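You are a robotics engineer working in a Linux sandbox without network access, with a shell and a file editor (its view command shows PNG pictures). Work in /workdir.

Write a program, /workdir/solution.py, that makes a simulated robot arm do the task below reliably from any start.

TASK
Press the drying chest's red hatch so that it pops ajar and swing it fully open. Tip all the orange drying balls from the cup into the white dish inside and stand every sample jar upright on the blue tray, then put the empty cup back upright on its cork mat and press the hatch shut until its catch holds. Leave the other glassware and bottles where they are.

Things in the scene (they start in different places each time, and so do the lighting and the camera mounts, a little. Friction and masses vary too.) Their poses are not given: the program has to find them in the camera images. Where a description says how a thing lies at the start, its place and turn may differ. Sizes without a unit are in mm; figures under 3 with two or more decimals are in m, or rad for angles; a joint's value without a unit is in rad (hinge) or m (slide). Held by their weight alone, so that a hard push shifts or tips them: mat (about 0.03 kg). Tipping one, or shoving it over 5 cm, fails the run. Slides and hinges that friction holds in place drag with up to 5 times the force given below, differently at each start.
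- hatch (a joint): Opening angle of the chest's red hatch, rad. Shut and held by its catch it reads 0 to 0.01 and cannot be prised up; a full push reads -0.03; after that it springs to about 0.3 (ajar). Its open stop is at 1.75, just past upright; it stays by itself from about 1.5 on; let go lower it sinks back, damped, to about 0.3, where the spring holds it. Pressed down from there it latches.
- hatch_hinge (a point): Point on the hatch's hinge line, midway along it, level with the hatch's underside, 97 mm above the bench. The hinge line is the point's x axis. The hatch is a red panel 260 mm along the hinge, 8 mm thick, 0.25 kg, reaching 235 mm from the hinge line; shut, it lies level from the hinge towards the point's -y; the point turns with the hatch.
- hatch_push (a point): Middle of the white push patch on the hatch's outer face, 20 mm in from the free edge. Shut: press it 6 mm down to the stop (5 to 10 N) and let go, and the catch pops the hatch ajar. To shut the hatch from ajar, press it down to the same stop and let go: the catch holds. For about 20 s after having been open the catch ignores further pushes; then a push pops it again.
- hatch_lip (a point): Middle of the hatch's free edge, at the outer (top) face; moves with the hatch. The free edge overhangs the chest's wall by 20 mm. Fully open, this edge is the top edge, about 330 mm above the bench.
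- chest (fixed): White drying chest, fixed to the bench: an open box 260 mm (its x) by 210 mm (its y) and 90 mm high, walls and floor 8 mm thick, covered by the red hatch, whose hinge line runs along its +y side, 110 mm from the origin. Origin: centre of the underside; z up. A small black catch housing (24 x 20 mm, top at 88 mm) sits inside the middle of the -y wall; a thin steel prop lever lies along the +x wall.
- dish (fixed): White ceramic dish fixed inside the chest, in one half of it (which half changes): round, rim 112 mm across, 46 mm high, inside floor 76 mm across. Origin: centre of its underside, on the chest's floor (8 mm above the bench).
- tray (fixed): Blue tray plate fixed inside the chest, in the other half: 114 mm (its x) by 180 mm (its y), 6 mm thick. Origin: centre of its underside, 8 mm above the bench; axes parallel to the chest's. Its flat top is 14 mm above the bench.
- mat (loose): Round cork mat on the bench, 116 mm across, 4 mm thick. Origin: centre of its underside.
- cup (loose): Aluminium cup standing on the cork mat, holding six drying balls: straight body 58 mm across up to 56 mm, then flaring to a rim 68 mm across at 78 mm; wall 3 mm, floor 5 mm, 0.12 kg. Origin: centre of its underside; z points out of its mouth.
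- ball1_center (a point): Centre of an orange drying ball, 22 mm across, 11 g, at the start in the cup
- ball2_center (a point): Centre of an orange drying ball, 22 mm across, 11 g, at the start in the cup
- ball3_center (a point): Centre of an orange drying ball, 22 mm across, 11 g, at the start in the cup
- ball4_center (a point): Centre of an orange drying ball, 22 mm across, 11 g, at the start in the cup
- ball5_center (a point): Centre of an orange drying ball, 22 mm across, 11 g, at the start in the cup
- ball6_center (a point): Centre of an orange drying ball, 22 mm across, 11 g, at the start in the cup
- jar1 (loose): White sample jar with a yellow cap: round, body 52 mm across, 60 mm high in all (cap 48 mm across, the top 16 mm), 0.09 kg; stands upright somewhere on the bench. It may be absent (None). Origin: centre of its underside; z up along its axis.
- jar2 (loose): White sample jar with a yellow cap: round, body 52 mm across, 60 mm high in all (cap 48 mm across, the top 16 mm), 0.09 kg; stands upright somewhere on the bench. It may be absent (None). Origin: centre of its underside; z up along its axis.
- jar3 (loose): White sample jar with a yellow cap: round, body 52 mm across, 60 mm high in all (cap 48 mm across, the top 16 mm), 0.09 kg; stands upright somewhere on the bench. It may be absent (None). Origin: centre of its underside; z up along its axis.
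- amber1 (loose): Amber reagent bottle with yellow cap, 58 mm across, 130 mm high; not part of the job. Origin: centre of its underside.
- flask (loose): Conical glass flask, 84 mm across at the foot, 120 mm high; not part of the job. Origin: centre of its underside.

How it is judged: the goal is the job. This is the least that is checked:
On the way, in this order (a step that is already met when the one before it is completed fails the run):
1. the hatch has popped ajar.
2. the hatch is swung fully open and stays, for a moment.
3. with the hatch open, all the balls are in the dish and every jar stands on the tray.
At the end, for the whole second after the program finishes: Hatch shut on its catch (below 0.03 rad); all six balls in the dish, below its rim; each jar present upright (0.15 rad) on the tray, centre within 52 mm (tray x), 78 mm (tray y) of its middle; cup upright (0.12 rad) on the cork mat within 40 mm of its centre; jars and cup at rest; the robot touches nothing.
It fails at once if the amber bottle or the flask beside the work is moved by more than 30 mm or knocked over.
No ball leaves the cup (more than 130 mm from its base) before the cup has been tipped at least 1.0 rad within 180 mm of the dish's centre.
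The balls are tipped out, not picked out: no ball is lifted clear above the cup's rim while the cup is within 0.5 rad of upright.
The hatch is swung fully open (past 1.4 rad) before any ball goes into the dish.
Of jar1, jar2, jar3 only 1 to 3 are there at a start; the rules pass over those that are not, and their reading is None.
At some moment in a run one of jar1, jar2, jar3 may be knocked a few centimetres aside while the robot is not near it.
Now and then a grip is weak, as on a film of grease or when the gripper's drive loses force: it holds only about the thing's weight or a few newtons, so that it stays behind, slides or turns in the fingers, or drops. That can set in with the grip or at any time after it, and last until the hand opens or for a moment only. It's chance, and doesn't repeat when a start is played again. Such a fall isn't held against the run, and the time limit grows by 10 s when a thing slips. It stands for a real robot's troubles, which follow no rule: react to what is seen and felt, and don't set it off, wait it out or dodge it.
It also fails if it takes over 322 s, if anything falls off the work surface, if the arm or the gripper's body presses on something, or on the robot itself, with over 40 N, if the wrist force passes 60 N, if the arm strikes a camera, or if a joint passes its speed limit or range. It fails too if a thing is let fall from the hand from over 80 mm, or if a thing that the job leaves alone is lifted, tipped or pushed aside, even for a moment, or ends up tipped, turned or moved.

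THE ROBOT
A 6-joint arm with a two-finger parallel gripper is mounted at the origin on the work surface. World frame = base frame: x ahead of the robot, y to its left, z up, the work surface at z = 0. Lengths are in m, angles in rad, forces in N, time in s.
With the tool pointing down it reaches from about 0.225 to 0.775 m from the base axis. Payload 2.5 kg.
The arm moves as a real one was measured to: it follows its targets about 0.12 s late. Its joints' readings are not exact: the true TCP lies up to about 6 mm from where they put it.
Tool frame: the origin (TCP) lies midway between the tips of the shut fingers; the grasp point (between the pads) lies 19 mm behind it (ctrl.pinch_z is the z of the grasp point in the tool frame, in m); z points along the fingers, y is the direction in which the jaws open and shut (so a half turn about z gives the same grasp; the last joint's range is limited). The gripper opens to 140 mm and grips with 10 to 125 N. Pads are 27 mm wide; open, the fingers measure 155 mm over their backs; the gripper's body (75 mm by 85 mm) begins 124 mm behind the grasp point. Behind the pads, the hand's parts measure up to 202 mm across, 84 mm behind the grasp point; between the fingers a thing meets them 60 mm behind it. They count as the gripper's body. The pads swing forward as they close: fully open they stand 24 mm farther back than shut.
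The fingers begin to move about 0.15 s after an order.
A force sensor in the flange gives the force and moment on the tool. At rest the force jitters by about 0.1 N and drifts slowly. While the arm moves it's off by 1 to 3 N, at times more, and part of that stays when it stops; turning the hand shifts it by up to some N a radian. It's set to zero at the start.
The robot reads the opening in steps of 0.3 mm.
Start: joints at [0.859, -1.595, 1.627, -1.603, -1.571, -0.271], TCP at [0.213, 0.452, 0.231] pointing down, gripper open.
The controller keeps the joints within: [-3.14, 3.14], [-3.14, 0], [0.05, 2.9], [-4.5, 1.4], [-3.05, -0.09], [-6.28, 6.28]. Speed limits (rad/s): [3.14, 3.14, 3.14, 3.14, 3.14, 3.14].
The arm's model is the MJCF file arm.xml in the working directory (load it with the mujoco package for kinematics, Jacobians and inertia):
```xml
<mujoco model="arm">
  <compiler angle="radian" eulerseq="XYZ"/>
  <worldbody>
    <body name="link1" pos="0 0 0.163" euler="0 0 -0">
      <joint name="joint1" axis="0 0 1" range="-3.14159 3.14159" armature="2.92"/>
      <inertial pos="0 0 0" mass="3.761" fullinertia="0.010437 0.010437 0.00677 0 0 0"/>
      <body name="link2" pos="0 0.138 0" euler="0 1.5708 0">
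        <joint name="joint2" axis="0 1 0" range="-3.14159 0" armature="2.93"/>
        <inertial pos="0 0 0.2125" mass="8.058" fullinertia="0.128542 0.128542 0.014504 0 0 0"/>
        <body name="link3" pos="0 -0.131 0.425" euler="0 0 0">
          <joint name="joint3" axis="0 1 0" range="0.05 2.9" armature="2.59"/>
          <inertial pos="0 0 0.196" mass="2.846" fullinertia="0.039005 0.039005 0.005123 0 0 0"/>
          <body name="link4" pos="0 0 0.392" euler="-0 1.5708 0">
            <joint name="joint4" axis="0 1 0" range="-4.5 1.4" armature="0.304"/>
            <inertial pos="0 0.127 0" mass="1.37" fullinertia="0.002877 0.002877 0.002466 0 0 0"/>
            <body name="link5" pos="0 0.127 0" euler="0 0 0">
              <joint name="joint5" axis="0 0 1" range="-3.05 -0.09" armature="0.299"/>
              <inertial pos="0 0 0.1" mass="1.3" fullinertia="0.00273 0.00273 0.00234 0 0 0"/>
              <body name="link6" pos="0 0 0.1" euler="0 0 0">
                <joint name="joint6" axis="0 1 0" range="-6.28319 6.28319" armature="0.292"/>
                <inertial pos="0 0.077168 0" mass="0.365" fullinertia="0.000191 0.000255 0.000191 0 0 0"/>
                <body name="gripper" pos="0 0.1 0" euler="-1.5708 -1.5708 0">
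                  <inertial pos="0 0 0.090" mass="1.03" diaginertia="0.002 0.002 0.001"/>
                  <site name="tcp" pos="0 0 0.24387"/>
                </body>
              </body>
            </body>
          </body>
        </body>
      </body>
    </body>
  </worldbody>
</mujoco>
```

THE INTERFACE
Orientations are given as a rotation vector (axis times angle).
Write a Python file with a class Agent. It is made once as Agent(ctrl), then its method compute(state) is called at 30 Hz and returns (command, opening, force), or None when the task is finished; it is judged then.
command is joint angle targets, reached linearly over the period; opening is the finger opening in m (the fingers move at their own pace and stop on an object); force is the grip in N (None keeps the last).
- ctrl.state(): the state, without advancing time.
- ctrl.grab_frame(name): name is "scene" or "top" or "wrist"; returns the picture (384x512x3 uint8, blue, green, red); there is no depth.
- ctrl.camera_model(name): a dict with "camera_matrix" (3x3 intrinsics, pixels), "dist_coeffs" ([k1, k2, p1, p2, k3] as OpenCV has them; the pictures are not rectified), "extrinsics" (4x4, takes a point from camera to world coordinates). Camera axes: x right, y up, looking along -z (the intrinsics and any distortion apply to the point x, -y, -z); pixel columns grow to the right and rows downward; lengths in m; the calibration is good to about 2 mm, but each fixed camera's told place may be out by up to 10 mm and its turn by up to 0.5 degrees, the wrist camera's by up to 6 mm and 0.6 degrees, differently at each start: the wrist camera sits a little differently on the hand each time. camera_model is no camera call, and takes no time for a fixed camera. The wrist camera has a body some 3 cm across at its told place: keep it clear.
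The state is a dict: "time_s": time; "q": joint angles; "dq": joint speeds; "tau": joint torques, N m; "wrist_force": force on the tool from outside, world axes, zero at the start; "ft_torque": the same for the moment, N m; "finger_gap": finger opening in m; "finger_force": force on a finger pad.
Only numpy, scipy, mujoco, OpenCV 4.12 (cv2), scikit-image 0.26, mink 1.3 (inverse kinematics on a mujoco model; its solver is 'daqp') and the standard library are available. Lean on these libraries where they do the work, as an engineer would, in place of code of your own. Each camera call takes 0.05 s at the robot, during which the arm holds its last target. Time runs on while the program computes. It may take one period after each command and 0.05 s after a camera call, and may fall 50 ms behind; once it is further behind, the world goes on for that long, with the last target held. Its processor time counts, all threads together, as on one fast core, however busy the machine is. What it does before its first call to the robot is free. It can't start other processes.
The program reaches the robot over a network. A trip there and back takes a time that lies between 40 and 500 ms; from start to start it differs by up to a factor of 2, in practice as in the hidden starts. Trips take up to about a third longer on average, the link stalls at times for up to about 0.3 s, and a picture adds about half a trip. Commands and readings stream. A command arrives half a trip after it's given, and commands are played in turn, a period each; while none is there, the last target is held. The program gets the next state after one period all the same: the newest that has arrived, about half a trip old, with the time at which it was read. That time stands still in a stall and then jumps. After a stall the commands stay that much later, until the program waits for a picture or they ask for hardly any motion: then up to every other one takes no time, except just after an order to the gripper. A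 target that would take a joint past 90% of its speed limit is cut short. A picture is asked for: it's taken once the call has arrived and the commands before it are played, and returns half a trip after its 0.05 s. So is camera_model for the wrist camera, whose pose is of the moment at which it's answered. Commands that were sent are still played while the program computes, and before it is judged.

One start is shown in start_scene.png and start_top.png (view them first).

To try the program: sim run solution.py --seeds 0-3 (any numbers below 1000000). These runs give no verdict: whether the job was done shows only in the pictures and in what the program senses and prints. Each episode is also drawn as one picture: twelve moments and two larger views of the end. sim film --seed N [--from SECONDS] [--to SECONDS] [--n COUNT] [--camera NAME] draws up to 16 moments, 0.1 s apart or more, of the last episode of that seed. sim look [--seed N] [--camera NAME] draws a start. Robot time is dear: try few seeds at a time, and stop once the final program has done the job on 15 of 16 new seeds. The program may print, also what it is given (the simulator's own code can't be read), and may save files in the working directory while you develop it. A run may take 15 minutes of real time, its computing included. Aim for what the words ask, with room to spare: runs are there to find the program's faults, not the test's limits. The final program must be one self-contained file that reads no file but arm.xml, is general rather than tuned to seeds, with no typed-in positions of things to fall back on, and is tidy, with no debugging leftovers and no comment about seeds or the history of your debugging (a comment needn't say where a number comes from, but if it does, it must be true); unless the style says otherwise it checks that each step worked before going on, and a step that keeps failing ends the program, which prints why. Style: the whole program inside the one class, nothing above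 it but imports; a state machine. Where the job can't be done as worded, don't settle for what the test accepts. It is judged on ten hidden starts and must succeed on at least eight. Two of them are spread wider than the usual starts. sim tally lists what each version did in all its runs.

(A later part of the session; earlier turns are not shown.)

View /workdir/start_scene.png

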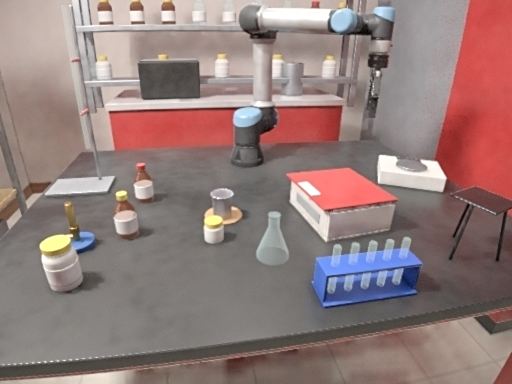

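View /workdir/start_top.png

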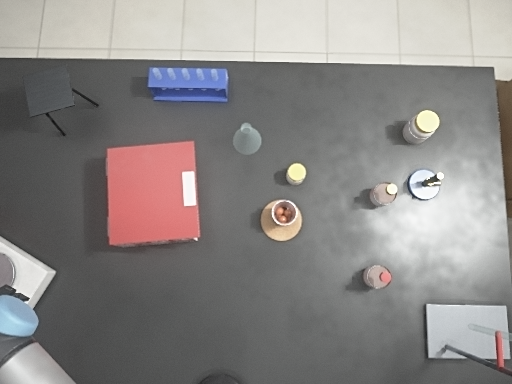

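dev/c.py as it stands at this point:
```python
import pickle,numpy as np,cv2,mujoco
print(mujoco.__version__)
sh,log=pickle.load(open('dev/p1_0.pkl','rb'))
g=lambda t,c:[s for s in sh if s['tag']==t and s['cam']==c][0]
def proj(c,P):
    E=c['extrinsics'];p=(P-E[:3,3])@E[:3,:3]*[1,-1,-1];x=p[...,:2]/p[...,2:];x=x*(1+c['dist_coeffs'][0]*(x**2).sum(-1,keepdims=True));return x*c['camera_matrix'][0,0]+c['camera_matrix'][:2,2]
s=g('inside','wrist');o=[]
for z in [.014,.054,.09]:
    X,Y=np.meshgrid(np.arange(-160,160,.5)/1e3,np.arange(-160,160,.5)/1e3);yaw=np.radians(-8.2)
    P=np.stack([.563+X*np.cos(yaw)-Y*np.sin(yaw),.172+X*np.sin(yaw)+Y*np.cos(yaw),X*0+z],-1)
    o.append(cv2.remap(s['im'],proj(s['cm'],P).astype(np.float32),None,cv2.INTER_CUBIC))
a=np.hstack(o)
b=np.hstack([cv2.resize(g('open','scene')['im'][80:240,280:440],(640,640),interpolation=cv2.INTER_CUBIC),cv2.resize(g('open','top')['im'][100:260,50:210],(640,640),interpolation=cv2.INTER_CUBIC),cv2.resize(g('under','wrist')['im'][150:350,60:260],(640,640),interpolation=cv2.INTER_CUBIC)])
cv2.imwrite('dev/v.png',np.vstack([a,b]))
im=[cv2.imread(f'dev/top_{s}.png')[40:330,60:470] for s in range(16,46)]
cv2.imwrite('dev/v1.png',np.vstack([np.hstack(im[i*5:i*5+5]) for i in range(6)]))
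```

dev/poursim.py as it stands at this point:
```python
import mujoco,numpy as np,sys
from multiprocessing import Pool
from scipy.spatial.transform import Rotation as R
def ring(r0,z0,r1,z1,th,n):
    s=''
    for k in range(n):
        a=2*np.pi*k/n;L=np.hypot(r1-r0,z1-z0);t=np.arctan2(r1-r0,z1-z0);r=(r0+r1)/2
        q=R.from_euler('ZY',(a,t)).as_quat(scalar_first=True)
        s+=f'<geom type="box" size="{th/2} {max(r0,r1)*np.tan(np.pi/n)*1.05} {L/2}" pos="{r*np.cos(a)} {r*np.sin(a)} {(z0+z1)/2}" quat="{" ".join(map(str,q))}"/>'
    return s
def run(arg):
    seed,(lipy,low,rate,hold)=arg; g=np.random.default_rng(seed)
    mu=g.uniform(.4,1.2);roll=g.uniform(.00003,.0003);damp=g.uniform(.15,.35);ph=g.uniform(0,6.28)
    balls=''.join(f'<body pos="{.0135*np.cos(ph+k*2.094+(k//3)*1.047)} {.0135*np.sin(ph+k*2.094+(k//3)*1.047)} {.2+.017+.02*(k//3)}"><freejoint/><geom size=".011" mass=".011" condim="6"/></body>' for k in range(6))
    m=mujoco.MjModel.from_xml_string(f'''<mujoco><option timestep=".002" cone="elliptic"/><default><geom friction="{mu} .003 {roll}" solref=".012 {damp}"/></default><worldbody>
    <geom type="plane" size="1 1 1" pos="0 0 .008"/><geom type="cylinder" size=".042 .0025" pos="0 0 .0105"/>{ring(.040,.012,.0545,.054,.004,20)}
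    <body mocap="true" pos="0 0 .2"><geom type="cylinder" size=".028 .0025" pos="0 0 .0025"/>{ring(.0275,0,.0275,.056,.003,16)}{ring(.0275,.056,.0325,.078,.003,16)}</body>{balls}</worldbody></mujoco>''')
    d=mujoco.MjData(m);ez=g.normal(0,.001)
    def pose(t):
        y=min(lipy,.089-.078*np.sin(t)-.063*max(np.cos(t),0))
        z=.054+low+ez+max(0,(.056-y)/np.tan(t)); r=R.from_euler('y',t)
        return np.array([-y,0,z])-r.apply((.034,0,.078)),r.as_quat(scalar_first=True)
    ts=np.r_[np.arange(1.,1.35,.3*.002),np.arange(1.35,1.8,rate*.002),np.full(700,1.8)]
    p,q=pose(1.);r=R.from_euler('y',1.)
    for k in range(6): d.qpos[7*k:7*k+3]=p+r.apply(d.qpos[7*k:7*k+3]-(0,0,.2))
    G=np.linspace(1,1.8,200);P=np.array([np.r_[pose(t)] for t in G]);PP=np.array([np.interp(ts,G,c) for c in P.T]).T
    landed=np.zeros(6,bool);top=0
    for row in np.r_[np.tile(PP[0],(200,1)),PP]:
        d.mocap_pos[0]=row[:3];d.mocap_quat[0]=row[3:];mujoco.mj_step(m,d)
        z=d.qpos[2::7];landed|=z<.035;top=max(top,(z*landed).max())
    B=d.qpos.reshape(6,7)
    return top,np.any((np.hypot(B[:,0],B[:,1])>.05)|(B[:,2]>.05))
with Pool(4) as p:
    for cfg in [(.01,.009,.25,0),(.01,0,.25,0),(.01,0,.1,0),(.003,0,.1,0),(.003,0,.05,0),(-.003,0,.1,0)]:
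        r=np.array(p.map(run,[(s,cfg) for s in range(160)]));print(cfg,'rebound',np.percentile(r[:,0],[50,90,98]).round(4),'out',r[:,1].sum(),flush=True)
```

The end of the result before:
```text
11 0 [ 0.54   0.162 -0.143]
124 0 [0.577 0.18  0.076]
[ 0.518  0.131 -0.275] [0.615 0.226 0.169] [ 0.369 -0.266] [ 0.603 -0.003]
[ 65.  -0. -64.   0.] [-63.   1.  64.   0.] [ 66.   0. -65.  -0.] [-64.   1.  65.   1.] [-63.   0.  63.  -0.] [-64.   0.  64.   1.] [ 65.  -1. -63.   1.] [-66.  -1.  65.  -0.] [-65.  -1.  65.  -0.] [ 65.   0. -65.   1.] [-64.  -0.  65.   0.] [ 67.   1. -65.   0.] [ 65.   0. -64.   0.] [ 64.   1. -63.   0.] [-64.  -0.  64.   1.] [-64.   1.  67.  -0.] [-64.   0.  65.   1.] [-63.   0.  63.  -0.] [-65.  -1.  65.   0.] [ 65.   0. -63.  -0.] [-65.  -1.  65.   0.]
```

```bash
cd /workdir; sim run solution.py --seeds 200-207 > dev/val1.txt; grep "^seed\|peaks\|retry\|giving\|done\|Error" dev/val1.txt
```

```text
seed 200: ran (117.21 s, 1.23 s of it while the program computed)
  peaks (forces smoothed over 0.04 s; joint_speed as a share of its limit): {'wrist_N': 33.76, 'joint_speed': 0.54}
     115.7 s  done
seed 201: ran (111.35 s, 1.16 s of it while the program computed)
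  peaks (forces smoothed over 0.04 s; joint_speed as a share of its limit): {'wrist_N': 32.32, 'joint_speed': 0.54}
     109.7 s  done
seed 202: ran (119.8 s, 1.18 s of it while the program computed)
  peaks (forces smoothed over 0.04 s; joint_speed as a share of its limit): {'wrist_N': 33.21, 'joint_speed': 0.54}
     118.3 s  done
seed 203: ran (121.84 s, 1.33 s of it while the program computed)
  peaks (forces smoothed over 0.04 s; joint_speed as a share of its limit): {'wrist_N': 33.37, 'joint_speed': 0.54}
     120.4 s  done
seed 204: ran (134.1 s, 1.35 s of it while the program computed)
  peaks (forces smoothed over 0.04 s; joint_speed as a share of its limit): {'wrist_N': 32.87, 'joint_speed': 0.54}
     132.7 s  done
seed 205: ran (139.32 s, 1.41 s of it while the program computed)
  peaks (forces smoothed over 0.04 s; joint_speed as a share of its limit): {'wrist_N': 32.66, 'joint_speed': 0.54}
     137.9 s  done
seed 206: ran (116.56 s, 1.19 s of it while the program computed)
  peaks (forces smoothed over 0.04 s; joint_speed as a share of its limit): {'wrist_N': 33.3, 'joint_speed': 0.54}
     115.1 s  done
seed 207: ran (116.21 s, 1.51 s of it while the program computed)
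  peaks (forces smoothed over 0.04 s; joint_speed as a share of its limit): {'wrist_N': 33.07, 'joint_speed': 0.54}
     114.8 s  done
seed 200 drawn, picture: /workdir/pics/film_41_200.png
seed 201 drawn, picture: /workdir/pics/film_41_201.png
seed 202 drawn, picture: /workdir/pics/film_41_202.png
seed 203 drawn, picture: /workdir/pics/film_41_203.png
seed 204 drawn, picture: /workdir/pics/film_41_204.png
seed 205 drawn, picture: /workdir/pics/film_41_205.png
seed 206 drawn, picture: /workdir/pics/film_41_206.png
seed 207 drawn, picture: /workdir/pics/film_41_207.png
```

View /workdir/pics/film_41_205.png

```bash
cd /workdir; sim run solution.py --seeds 208-215 > dev/val2.txt; grep "^seed\|peaks\|retry\|giving\|done\|Error" dev/val2.txt
```

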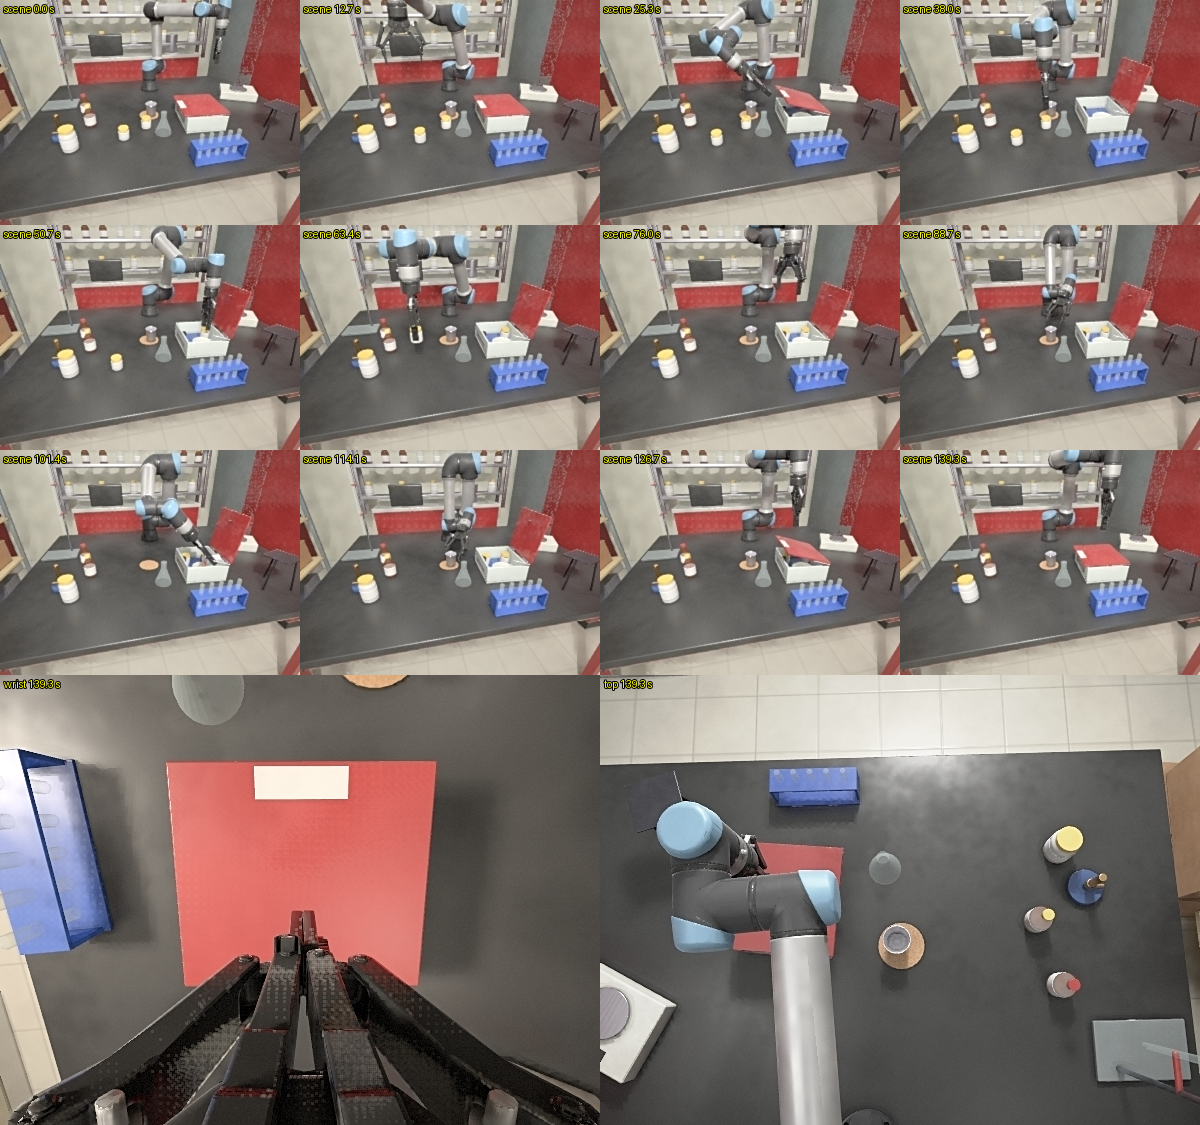

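```text
seed 208: ran (126.37 s, 1.43 s of it while the program computed)
  peaks (forces smoothed over 0.04 s; joint_speed as a share of its limit): {'wrist_N': 32.71, 'joint_speed': 0.53}
      43.6 s  retrying: no firm grip on the jar
     125.0 s  done
seed 209: ran (141.46 s, 1.41 s of it while the program computed)
  peaks (forces smoothed over 0.04 s; joint_speed as a share of its limit): {'wrist_N': 35.19, 'joint_speed': 0.54}
     139.9 s  done
seed 210: ran (141.72 s, 1.8 s of it while the program computed)
  peaks (forces smoothed over 0.04 s; joint_speed as a share of its limit): {'wrist_N': 33.4, 'joint_speed': 0.53}
     140.2 s  done
seed 211: ran (144.3 s, 1.0 s of it while the program computed)
  peaks (forces smoothed over 0.04 s; joint_speed as a share of its limit): {'wrist_N': 33.39, 'joint_speed': 0.54}
     142.8 s  done
seed 212: ran (134.87 s, 1.34 s of it while the program computed)
  peaks (forces smoothed over 0.04 s; joint_speed as a share of its limit): {'wrist_N': 32.74, 'joint_speed': 0.54}
     133.5 s  done
seed 213: ran (122.98 s, 1.65 s of it while the program computed)
  peaks (forces smoothed over 0.04 s; joint_speed as a share of its limit): {'wrist_N': 33.78, 'joint_speed': 0.53}
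     121.5 s  done
seed 214: ran (132.38 s, 1.32 s of it while the program computed)
  peaks (forces smoothed over 0.04 s; joint_speed as a share of its limit): {'wrist_N': 33.08, 'joint_speed': 0.54}
     131.0 s  done
seed 215: ran (152.23 s, 1.7 s of it while the program computed)
  peaks (forces smoothed over 0.04 s; joint_speed as a share of its limit): {'wrist_N': 32.92, 'joint_speed': 0.54}
     150.7 s  done
seed 208 drawn, picture: /workdir/pics/film_49_208.png
seed 209 drawn, picture: /workdir/pics/film_49_209.png
seed 210 drawn, picture: /workdir/pics/film_49_210.png
seed 211 drawn, picture: /workdir/pics/film_49_211.png
seed 212 drawn, picture: /workdir/pics/film_49_212.png
seed 213 drawn, picture: /workdir/pics/film_49_213.png
seed 214 drawn, picture: /workdir/pics/film_49_214.png
seed 215 drawn, picture: /workdir/pics/film_49_215.png
```

```bash
cd /workdir; cat > dev/audit.py <<'E'
import re,subprocess,cv2,numpy as np
txt=open('dev/val1.txt').read()+open('dev/val2.txt').read()
A=[];B=[]
def film(s,t,cam):
    o=subprocess.run(f'sim film --seed {s} --from {t} --to {t+.1} --n 1 --camera {cam}',shell=True,capture_output=True,text=True).stdout
    return cv2.imread(o.split()[-1])
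for m in re.finditer(r'seed (\d+): ran \(([\d.]+) s.*?([\d.]+) s  lower_hatch',txt,re.S):
    s,T,t=int(m[1]),float(m[2]),float(m[3])
    w=film(s,t-.2,'wrist');a=film(s,0,'top');b=film(s,T-.3,'top')
    if s==200: print(w.shape)
    W=w.shape[1] if w.shape[1]<1.5*w.shape[0] else int(w.shape[0]*4/3)
    r=lambda im:cv2.resize(im[:,:W],(512,384))
    w,a,b=r(w),r(a),r(b);w=w[:230,110:400].copy();cv2.putText(w,str(s),(5,222),0,.6,(0,255,0),2)
    A.append(cv2.resize(w,None,fx=1.4,fy=1.4));g=lambda im:cv2.cvtColor(im,6)
    B.append(np.vstack([a[70:310,170:490],b[70:310,170:490]]))
cv2.imwrite('dev/v.png',np.vstack([np.hstack(A[i:i+4]) for i in range(0,16,4)]))
B+=[B[0]*0]*2
cv2.imwrite('dev/v1.png',np.vstack([np.hstack(B[i:i+6]) for i in range(0,18,6)]))
E
python dev/audit.py; sim tally
```

View /workdir/dev/v.png

View /workdir/dev/v1.png

```text
(450, 1200, 3)
versions 1-1: 1 runs
version 2, dev/probe1.py: 1 runs, on seeds 0; peak wrist force 32 N, highest fall 0 mm, largest shift of a thing to be left alone 0 mm
version 3, dev/rec_solution.py: 1 runs, on seeds 0; peak wrist force 23 N, highest fall 0 mm, largest shift of a thing to be left alone 0 mm
version 4, dev/rec_solution.py: 1 runs, on seeds 0; peak wrist force 37 N, highest fall 0 mm, largest shift of a thing to be left alone 0 mm
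version 5, dev/rec_solution.py: 2 runs, on seeds 2-3; peak wrist force 34 N, highest fall 0 mm, largest shift of a thing to be left alone 0 mm
version 6, dev/rec_solution.py: 2 runs, on seeds 6-7; peak wrist force 36 N, highest fall 56 mm, largest shift of a thing to be left alone 0 mm
version 7, dev/rec_solution.py: 4 runs, on seeds 0-1,3-4; peak wrist force 66 N, highest fall 58 mm, largest shift of a thing to be left alone 0 mm
version 8, dev/rec_solution.py: 4 runs, on seeds 0-1,8-9; peak wrist force 35 N, highest fall 69 mm, largest shift of a thing to be left alone 2 mm
version 9, dev/rec_solution.py: 4 runs, on seeds 7-8,16,20; peak wrist force 34 N, highest fall 37 mm, largest shift of a thing to be left alone 2 mm
version 10, dev/rec_solution.py: 8 runs, on seeds 11,13,16,18,28,33,38,45; peak wrist force 41 N, highest fall 83 mm, largest shift of a thing to be left alone 0 mm
version 11, dev/rec_solution.py: 4 runs, on seeds 7-8,16,20; peak wrist force 34 N, highest fall 53 mm, largest shift of a thing to be left alone 2 mm
version 12, dev/rec_solution.py: 1 runs, on seeds 16; peak wrist force 33 N, highest fall 54 mm, largest shift of a thing to be left alone 0 mm
version 13, solution.py as it stands: 16 runs, on seeds 200-215; peak wrist force 35 N, highest fall 88 mm, largest shift of a thing to be left alone 0 mm
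```

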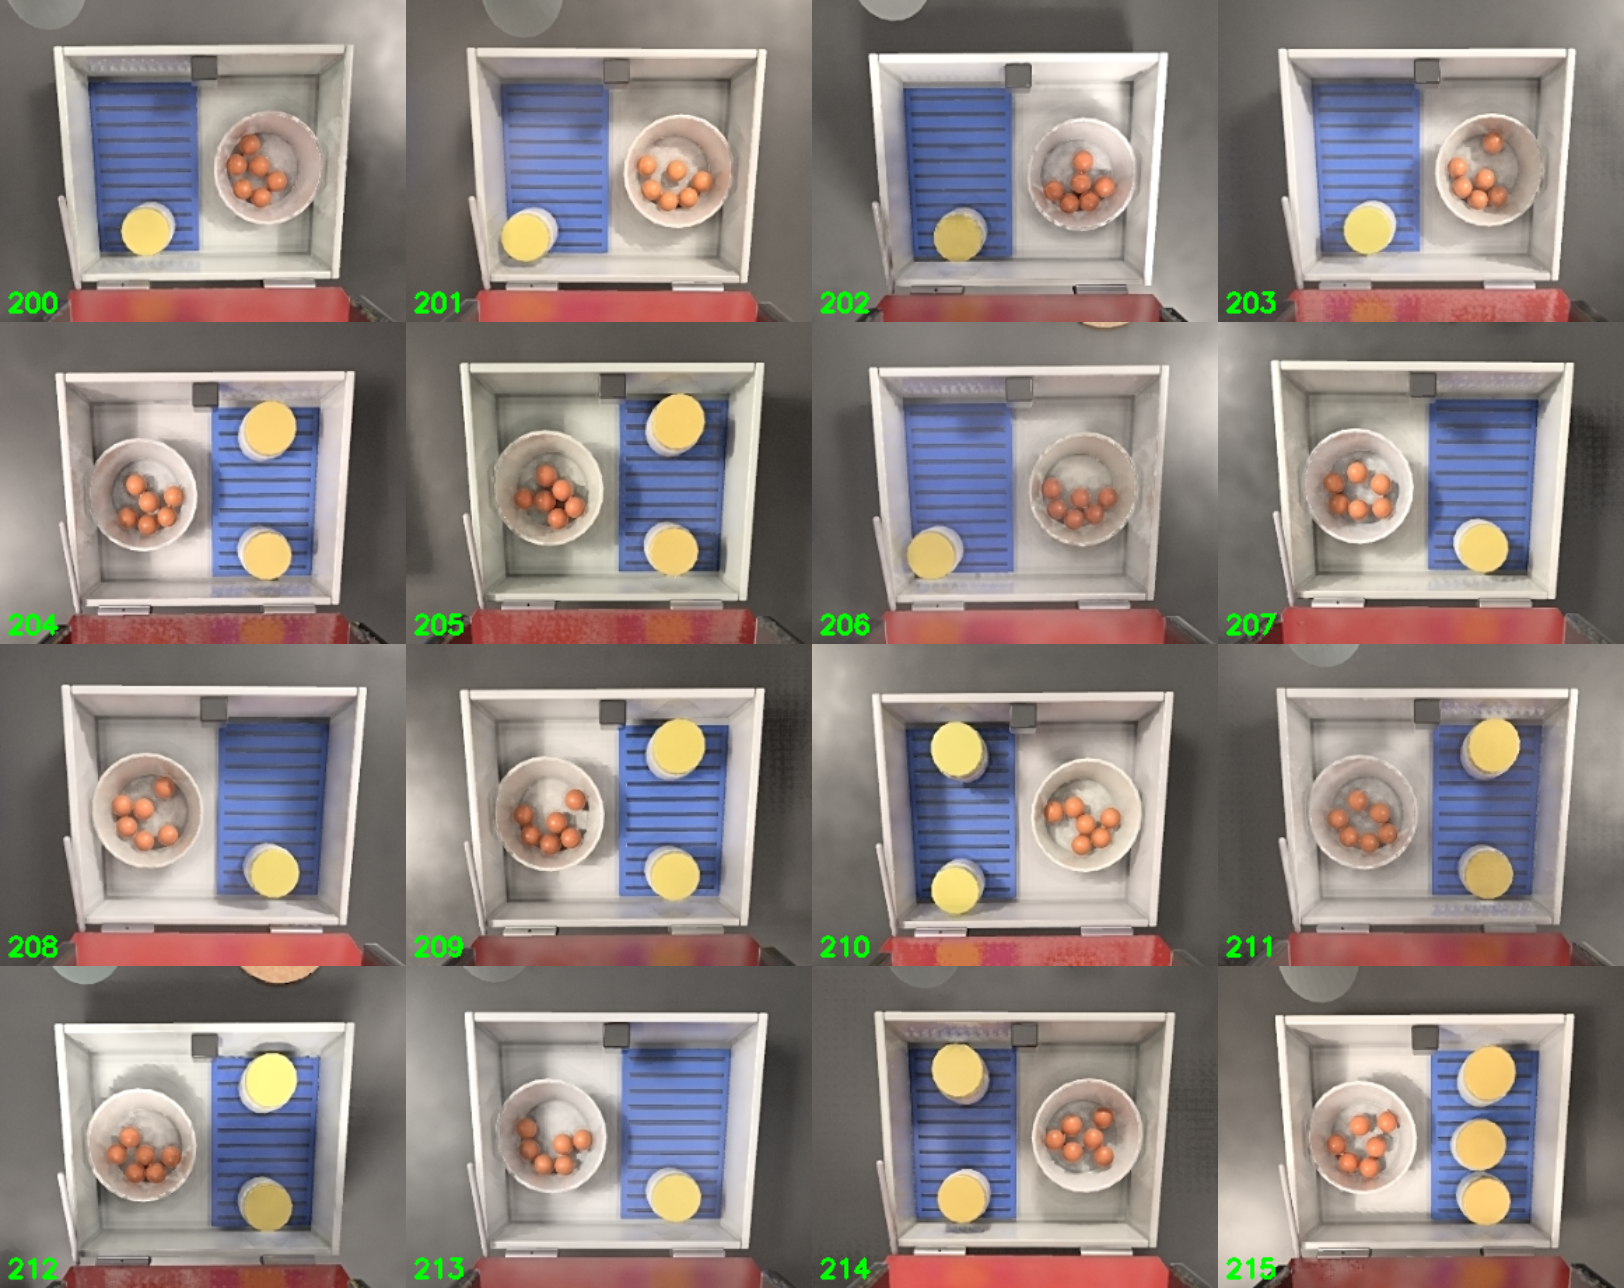

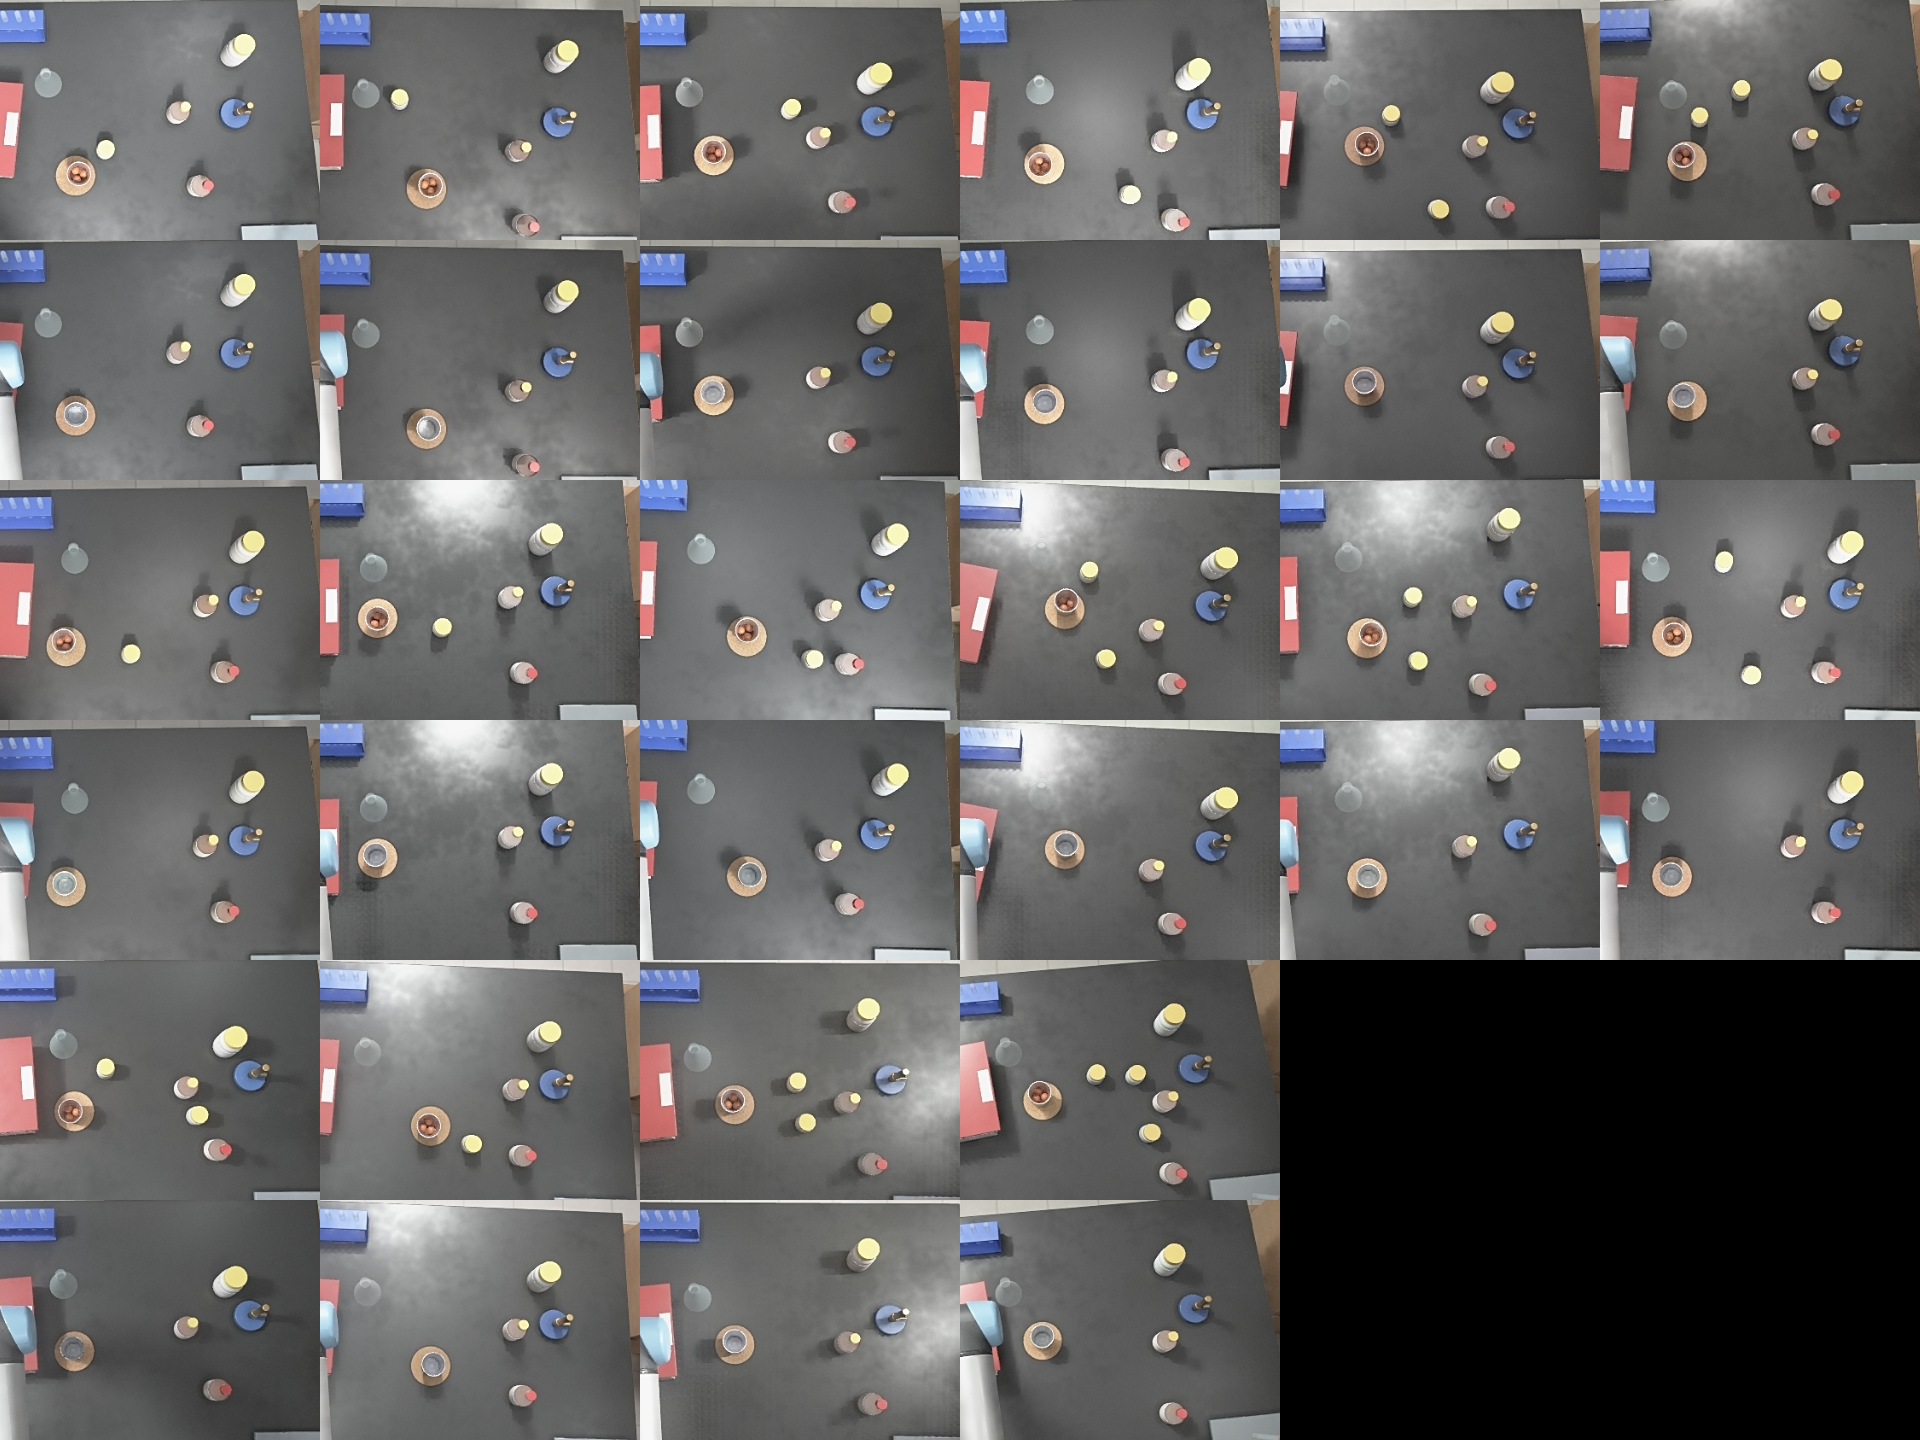

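```bash
cd /workdir; sim tally solution.py; sim tally dev/rec_solution.py | tail -4; grep -ih "fall\|fell\|slip\|drop" dev/val*.txt; sed -n 1,32p dev/val2.txt
```

```text
versions 1-1: 1 runs
version 2, dev/probe1.py: 1 runs, on seeds 0; peak wrist force 32 N, highest fall 0 mm, largest shift of a thing to be left alone 0 mm
version 3, dev/rec_solution.py: 1 runs, on seeds 0; peak wrist force 23 N, highest fall 0 mm, largest shift of a thing to be left alone 0 mm
version 4, dev/rec_solution.py: 1 runs, on seeds 0; peak wrist force 37 N, highest fall 0 mm, largest shift of a thing to be left alone 0 mm
version 5, dev/rec_solution.py: 2 runs, on seeds 2-3; peak wrist force 34 N, highest fall 0 mm, largest shift of a thing to be left alone 0 mm
version 6, dev/rec_solution.py: 2 runs, on seeds 6-7; peak wrist force 36 N, highest fall 56 mm, largest shift of a thing to be left alone 0 mm
version 7, dev/rec_solution.py: 4 runs, on seeds 0-1,3-4; peak wrist force 66 N, highest fall 58 mm, largest shift of a thing to be left alone 0 mm
version 8, dev/rec_solution.py: 4 runs, on seeds 0-1,8-9; peak wrist force 35 N, highest fall 69 mm, largest shift of a thing to be left alone 2 mm
version 9, dev/rec_solution.py: 4 runs, on seeds 7-8,16,20; peak wrist force 34 N, highest fall 37 mm, largest shift of a thing to be left alone 2 mm
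version 10, dev/rec_solution.py: 8 runs, on seeds 11,13,16,18,28,33,38,45; peak wrist force 41 N, highest fall 83 mm, largest shift of a thing to be left alone 0 mm
version 11, dev/rec_solution.py: 4 runs, on seeds 7-8,16,20; peak wrist force 34 N, highest fall 53 mm, largest shift of a thing to be left alone 2 mm
version 12, dev/rec_solution.py: 1 runs, on seeds 16; peak wrist force 33 N, highest fall 54 mm, largest shift of a thing to be left alone 0 mm
version 13, solution.py as it stands: 16 runs, on seeds 200-215; peak wrist force 35 N, highest fall 88 mm, largest shift of a thing to be left alone 0 mm
version 10, dev/rec_solution.py: 8 runs, on seeds 11,13,16,18,28,33,38,45; peak wrist force 41 N, highest fall 83 mm, largest shift of a thing to be left alone 0 mm
version 11, dev/rec_solution.py: 4 runs, on seeds 7-8,16,20; peak wrist force 34 N, highest fall 53 mm, largest shift of a thing to be left alone 2 mm
version 12, dev/rec_solution.py as it stands: 1 runs, on seeds 16; peak wrist force 33 N, highest fall 54 mm, largest shift of a thing to be left alone 0 mm
version 13, solution.py: 16 runs, on seeds 200-215; peak wrist force 35 N, highest fall 88 mm, largest shift of a thing to be left alone 0 mm
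seed 208: ran (126.37 s, 1.43 s of it while the program computed)
  peaks (forces smoothed over 0.04 s; joint_speed as a share of its limit): {'wrist_N': 32.71, 'joint_speed': 0.53}
  printed:
       7.2 s  survey_bench
      12.2 s  pop_hatch
      22.9 s  swing_hatch
      31.8 s  survey_chest
      33.3 s  check_tray
      33.5 s  find_jar
      36.4 s  pick_jar
      43.6 s  retrying: no firm grip on the jar
      43.6 s  find_jar
      46.1 s  pick_jar
      50.6 s  place_jar
      61.0 s  check_tray
      62.4 s  search_bench
      70.1 s  check_tray
      71.4 s  check_cup
      73.7 s  pick_cup
      78.7 s  pour
      90.3 s  return_cup
     102.0 s  check_cup
     103.8 s  check_dish
     107.9 s  lower_hatch
     114.8 s  latch_hatch
     125.0 s  done
seed 209: ran (141.46 s, 1.41 s of it while the program computed)
  peaks (forces smoothed over 0.04 s; joint_speed as a share of its limit): {'wrist_N': 35.19, 'joint_speed': 0.54}
  printed:
       7.9 s  survey_bench
      12.8 s  pop_hatch
      24.2 s  swing_hatch
```

```bash
cd /workdir; cat > dev/strip.py <<'E'
import re,subprocess,cv2,numpy as np,sys
txt=''.join(open(f).read() for f in sys.argv[1:]);rows=[]
for m in re.finditer(r'seed (\d+): ran.*?([\d.]+) s  return_cup',txt,re.S):
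    s,t=int(m[1]),float(m[2])
    o=subprocess.run(f'sim film --seed {s} --from {t-4.6} --to {t-1.3} --n 12 --camera wrist',shell=True,capture_output=True,text=True).stdout
    im=cv2.imread(o.split()[-1]);r=np.hstack([im[225*(k//4)+15:225*(k//4)+150,300*(k%4)+85:300*(k%4)+220] for k in range(12)]).copy()
    cv2.putText(r,str(s),(2,14),0,.5,(0,255,0),2);rows.append(r)
cv2.imwrite('dev/v.png',np.vstack(rows))
E
python dev/strip.py dev/val1.txt dev/val2.txt
```

View /workdir/dev/v.png

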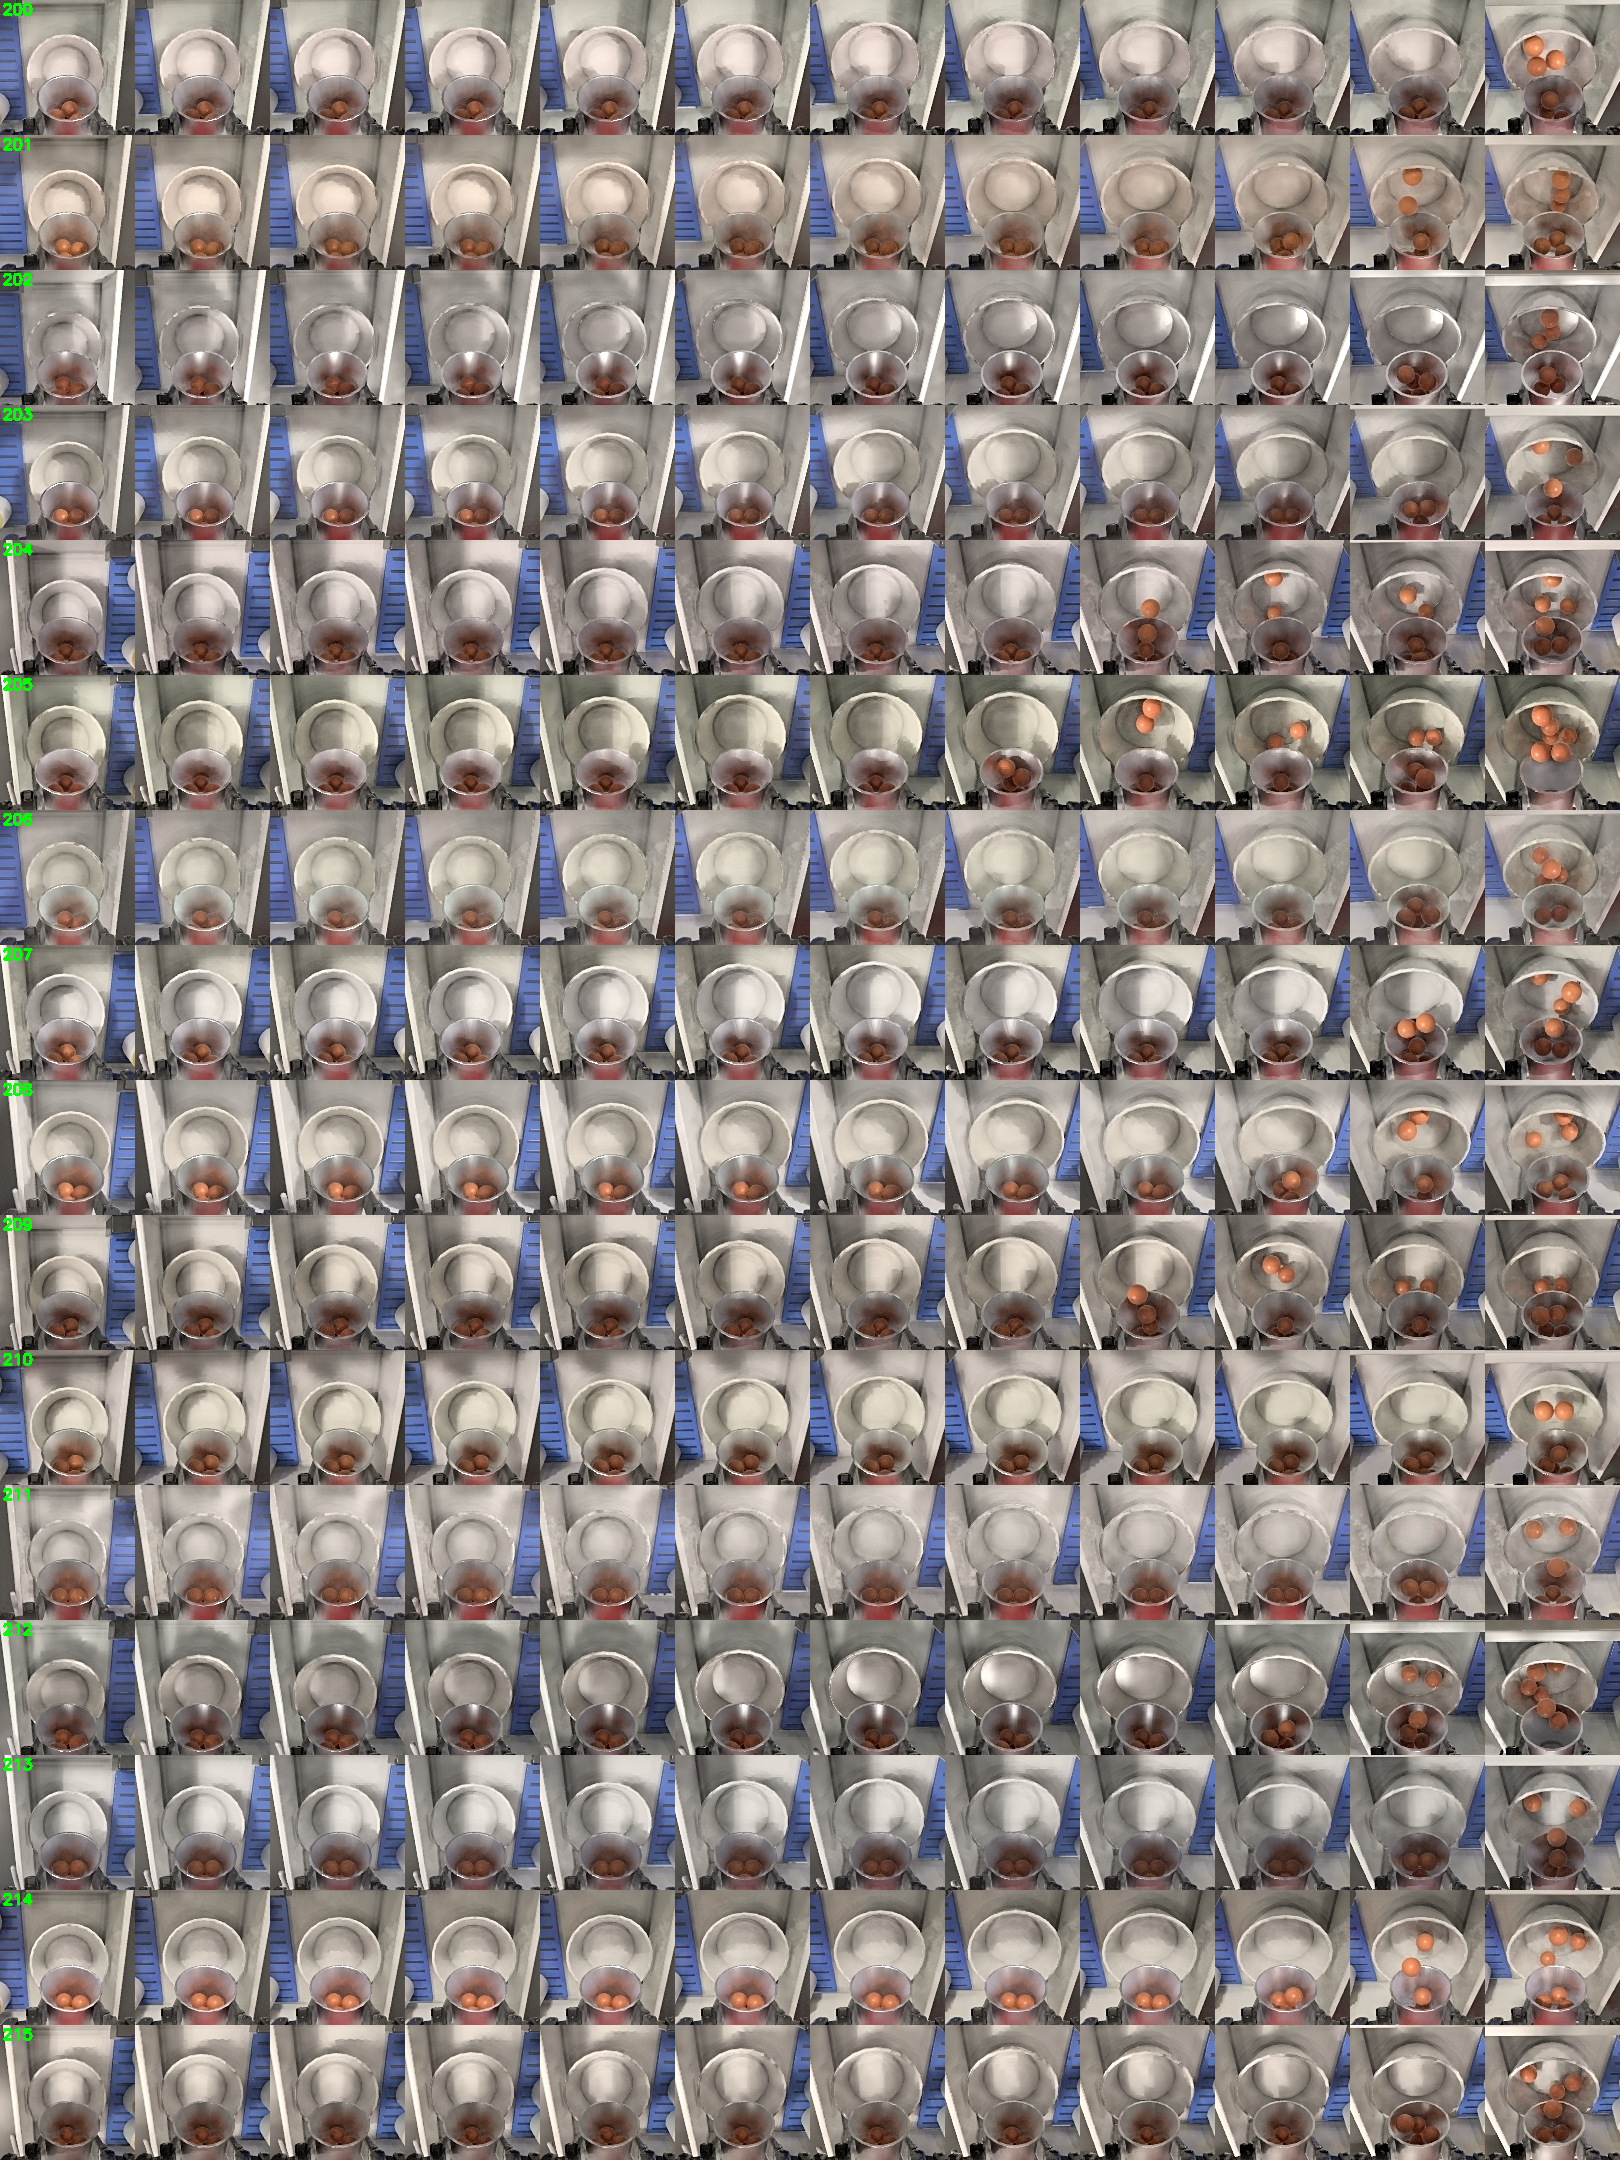

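```bash
cd /workdir; cat > dev/strip2.py <<'E'
import re,subprocess,cv2,numpy as np
txt=open('dev/val1.txt').read()+open('dev/val2.txt').read();rows=[]
for blk in re.split(r'(?=seed \d+: ran)',txt)[1:]:
    s=int(blk.split()[1][:-1])
    for m in re.finditer(r'([\d.]+) s  place_jar\n\s+([\d.]+) s  check_tray',blk):
        a,b=float(m[1]),float(m[2])
        o=subprocess.run(f'sim film --seed {s} --from {a+1} --to {b-2} --n 12 --camera wrist',shell=True,capture_output=True,text=True).stdout
        im=cv2.imread(o.split()[-1]);r=np.hstack([im[225*(k//4)+100:225*(k//4)+180,300*(k%4)+112:300*(k%4)+192] for k in range(12)]).copy()
        cv2.putText(r,f'{s} {b-a:.0f}s',(2,12),0,.45,(0,255,0),1);rows.append(r)
rows+=[rows[0]*0]*(len(rows)%2);n=len(rows)//2
cv2.imwrite('dev/v.png',np.hstack([np.vstack(rows[:n]),np.zeros((80*n,12,3),np.uint8),np.vstack(rows[n:])]))
E
python dev/strip2.py
python - <<'E'
s=open('dev/poursim.py').read()
s=s.replace("landed=np.zeros(6,bool);top=0","landed=np.zeros(6,bool);top=0;start=d.qpos[2::7].copy()")
s=s.replace("landed|=z<.035;top=max(top,(z*landed).max())","start=np.where(d.qvel[2::6]<-.03,start,z);top=max(top,(start-z).max())")
s=s[:s.index("    for cfg in")]+"""    for cfg in [(.003,.002,.2,0),(.003,0,.08,0)]:
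        r=np.array(p.map(run,[(s,cfg) for s in range(200)]));print(cfg,'longest unbroken descent',np.percentile(r[:,0],[5,50,80,90,97,100]).round(3),'out',r[:,1].sum())
"""
open('dev/poursim2.py','w').write(s)
E
python dev/poursim2.py
```

View /workdir/dev/v.png

```text
(0.003, 0.002, 0.2, 0) longest unbroken descent [0.057 0.063 0.066 0.068 0.071 0.094] out 2.0
(0.003, 0, 0.08, 0) longest unbroken descent [0.053 0.06  0.063 0.065 0.066 0.073] out 1.0
```

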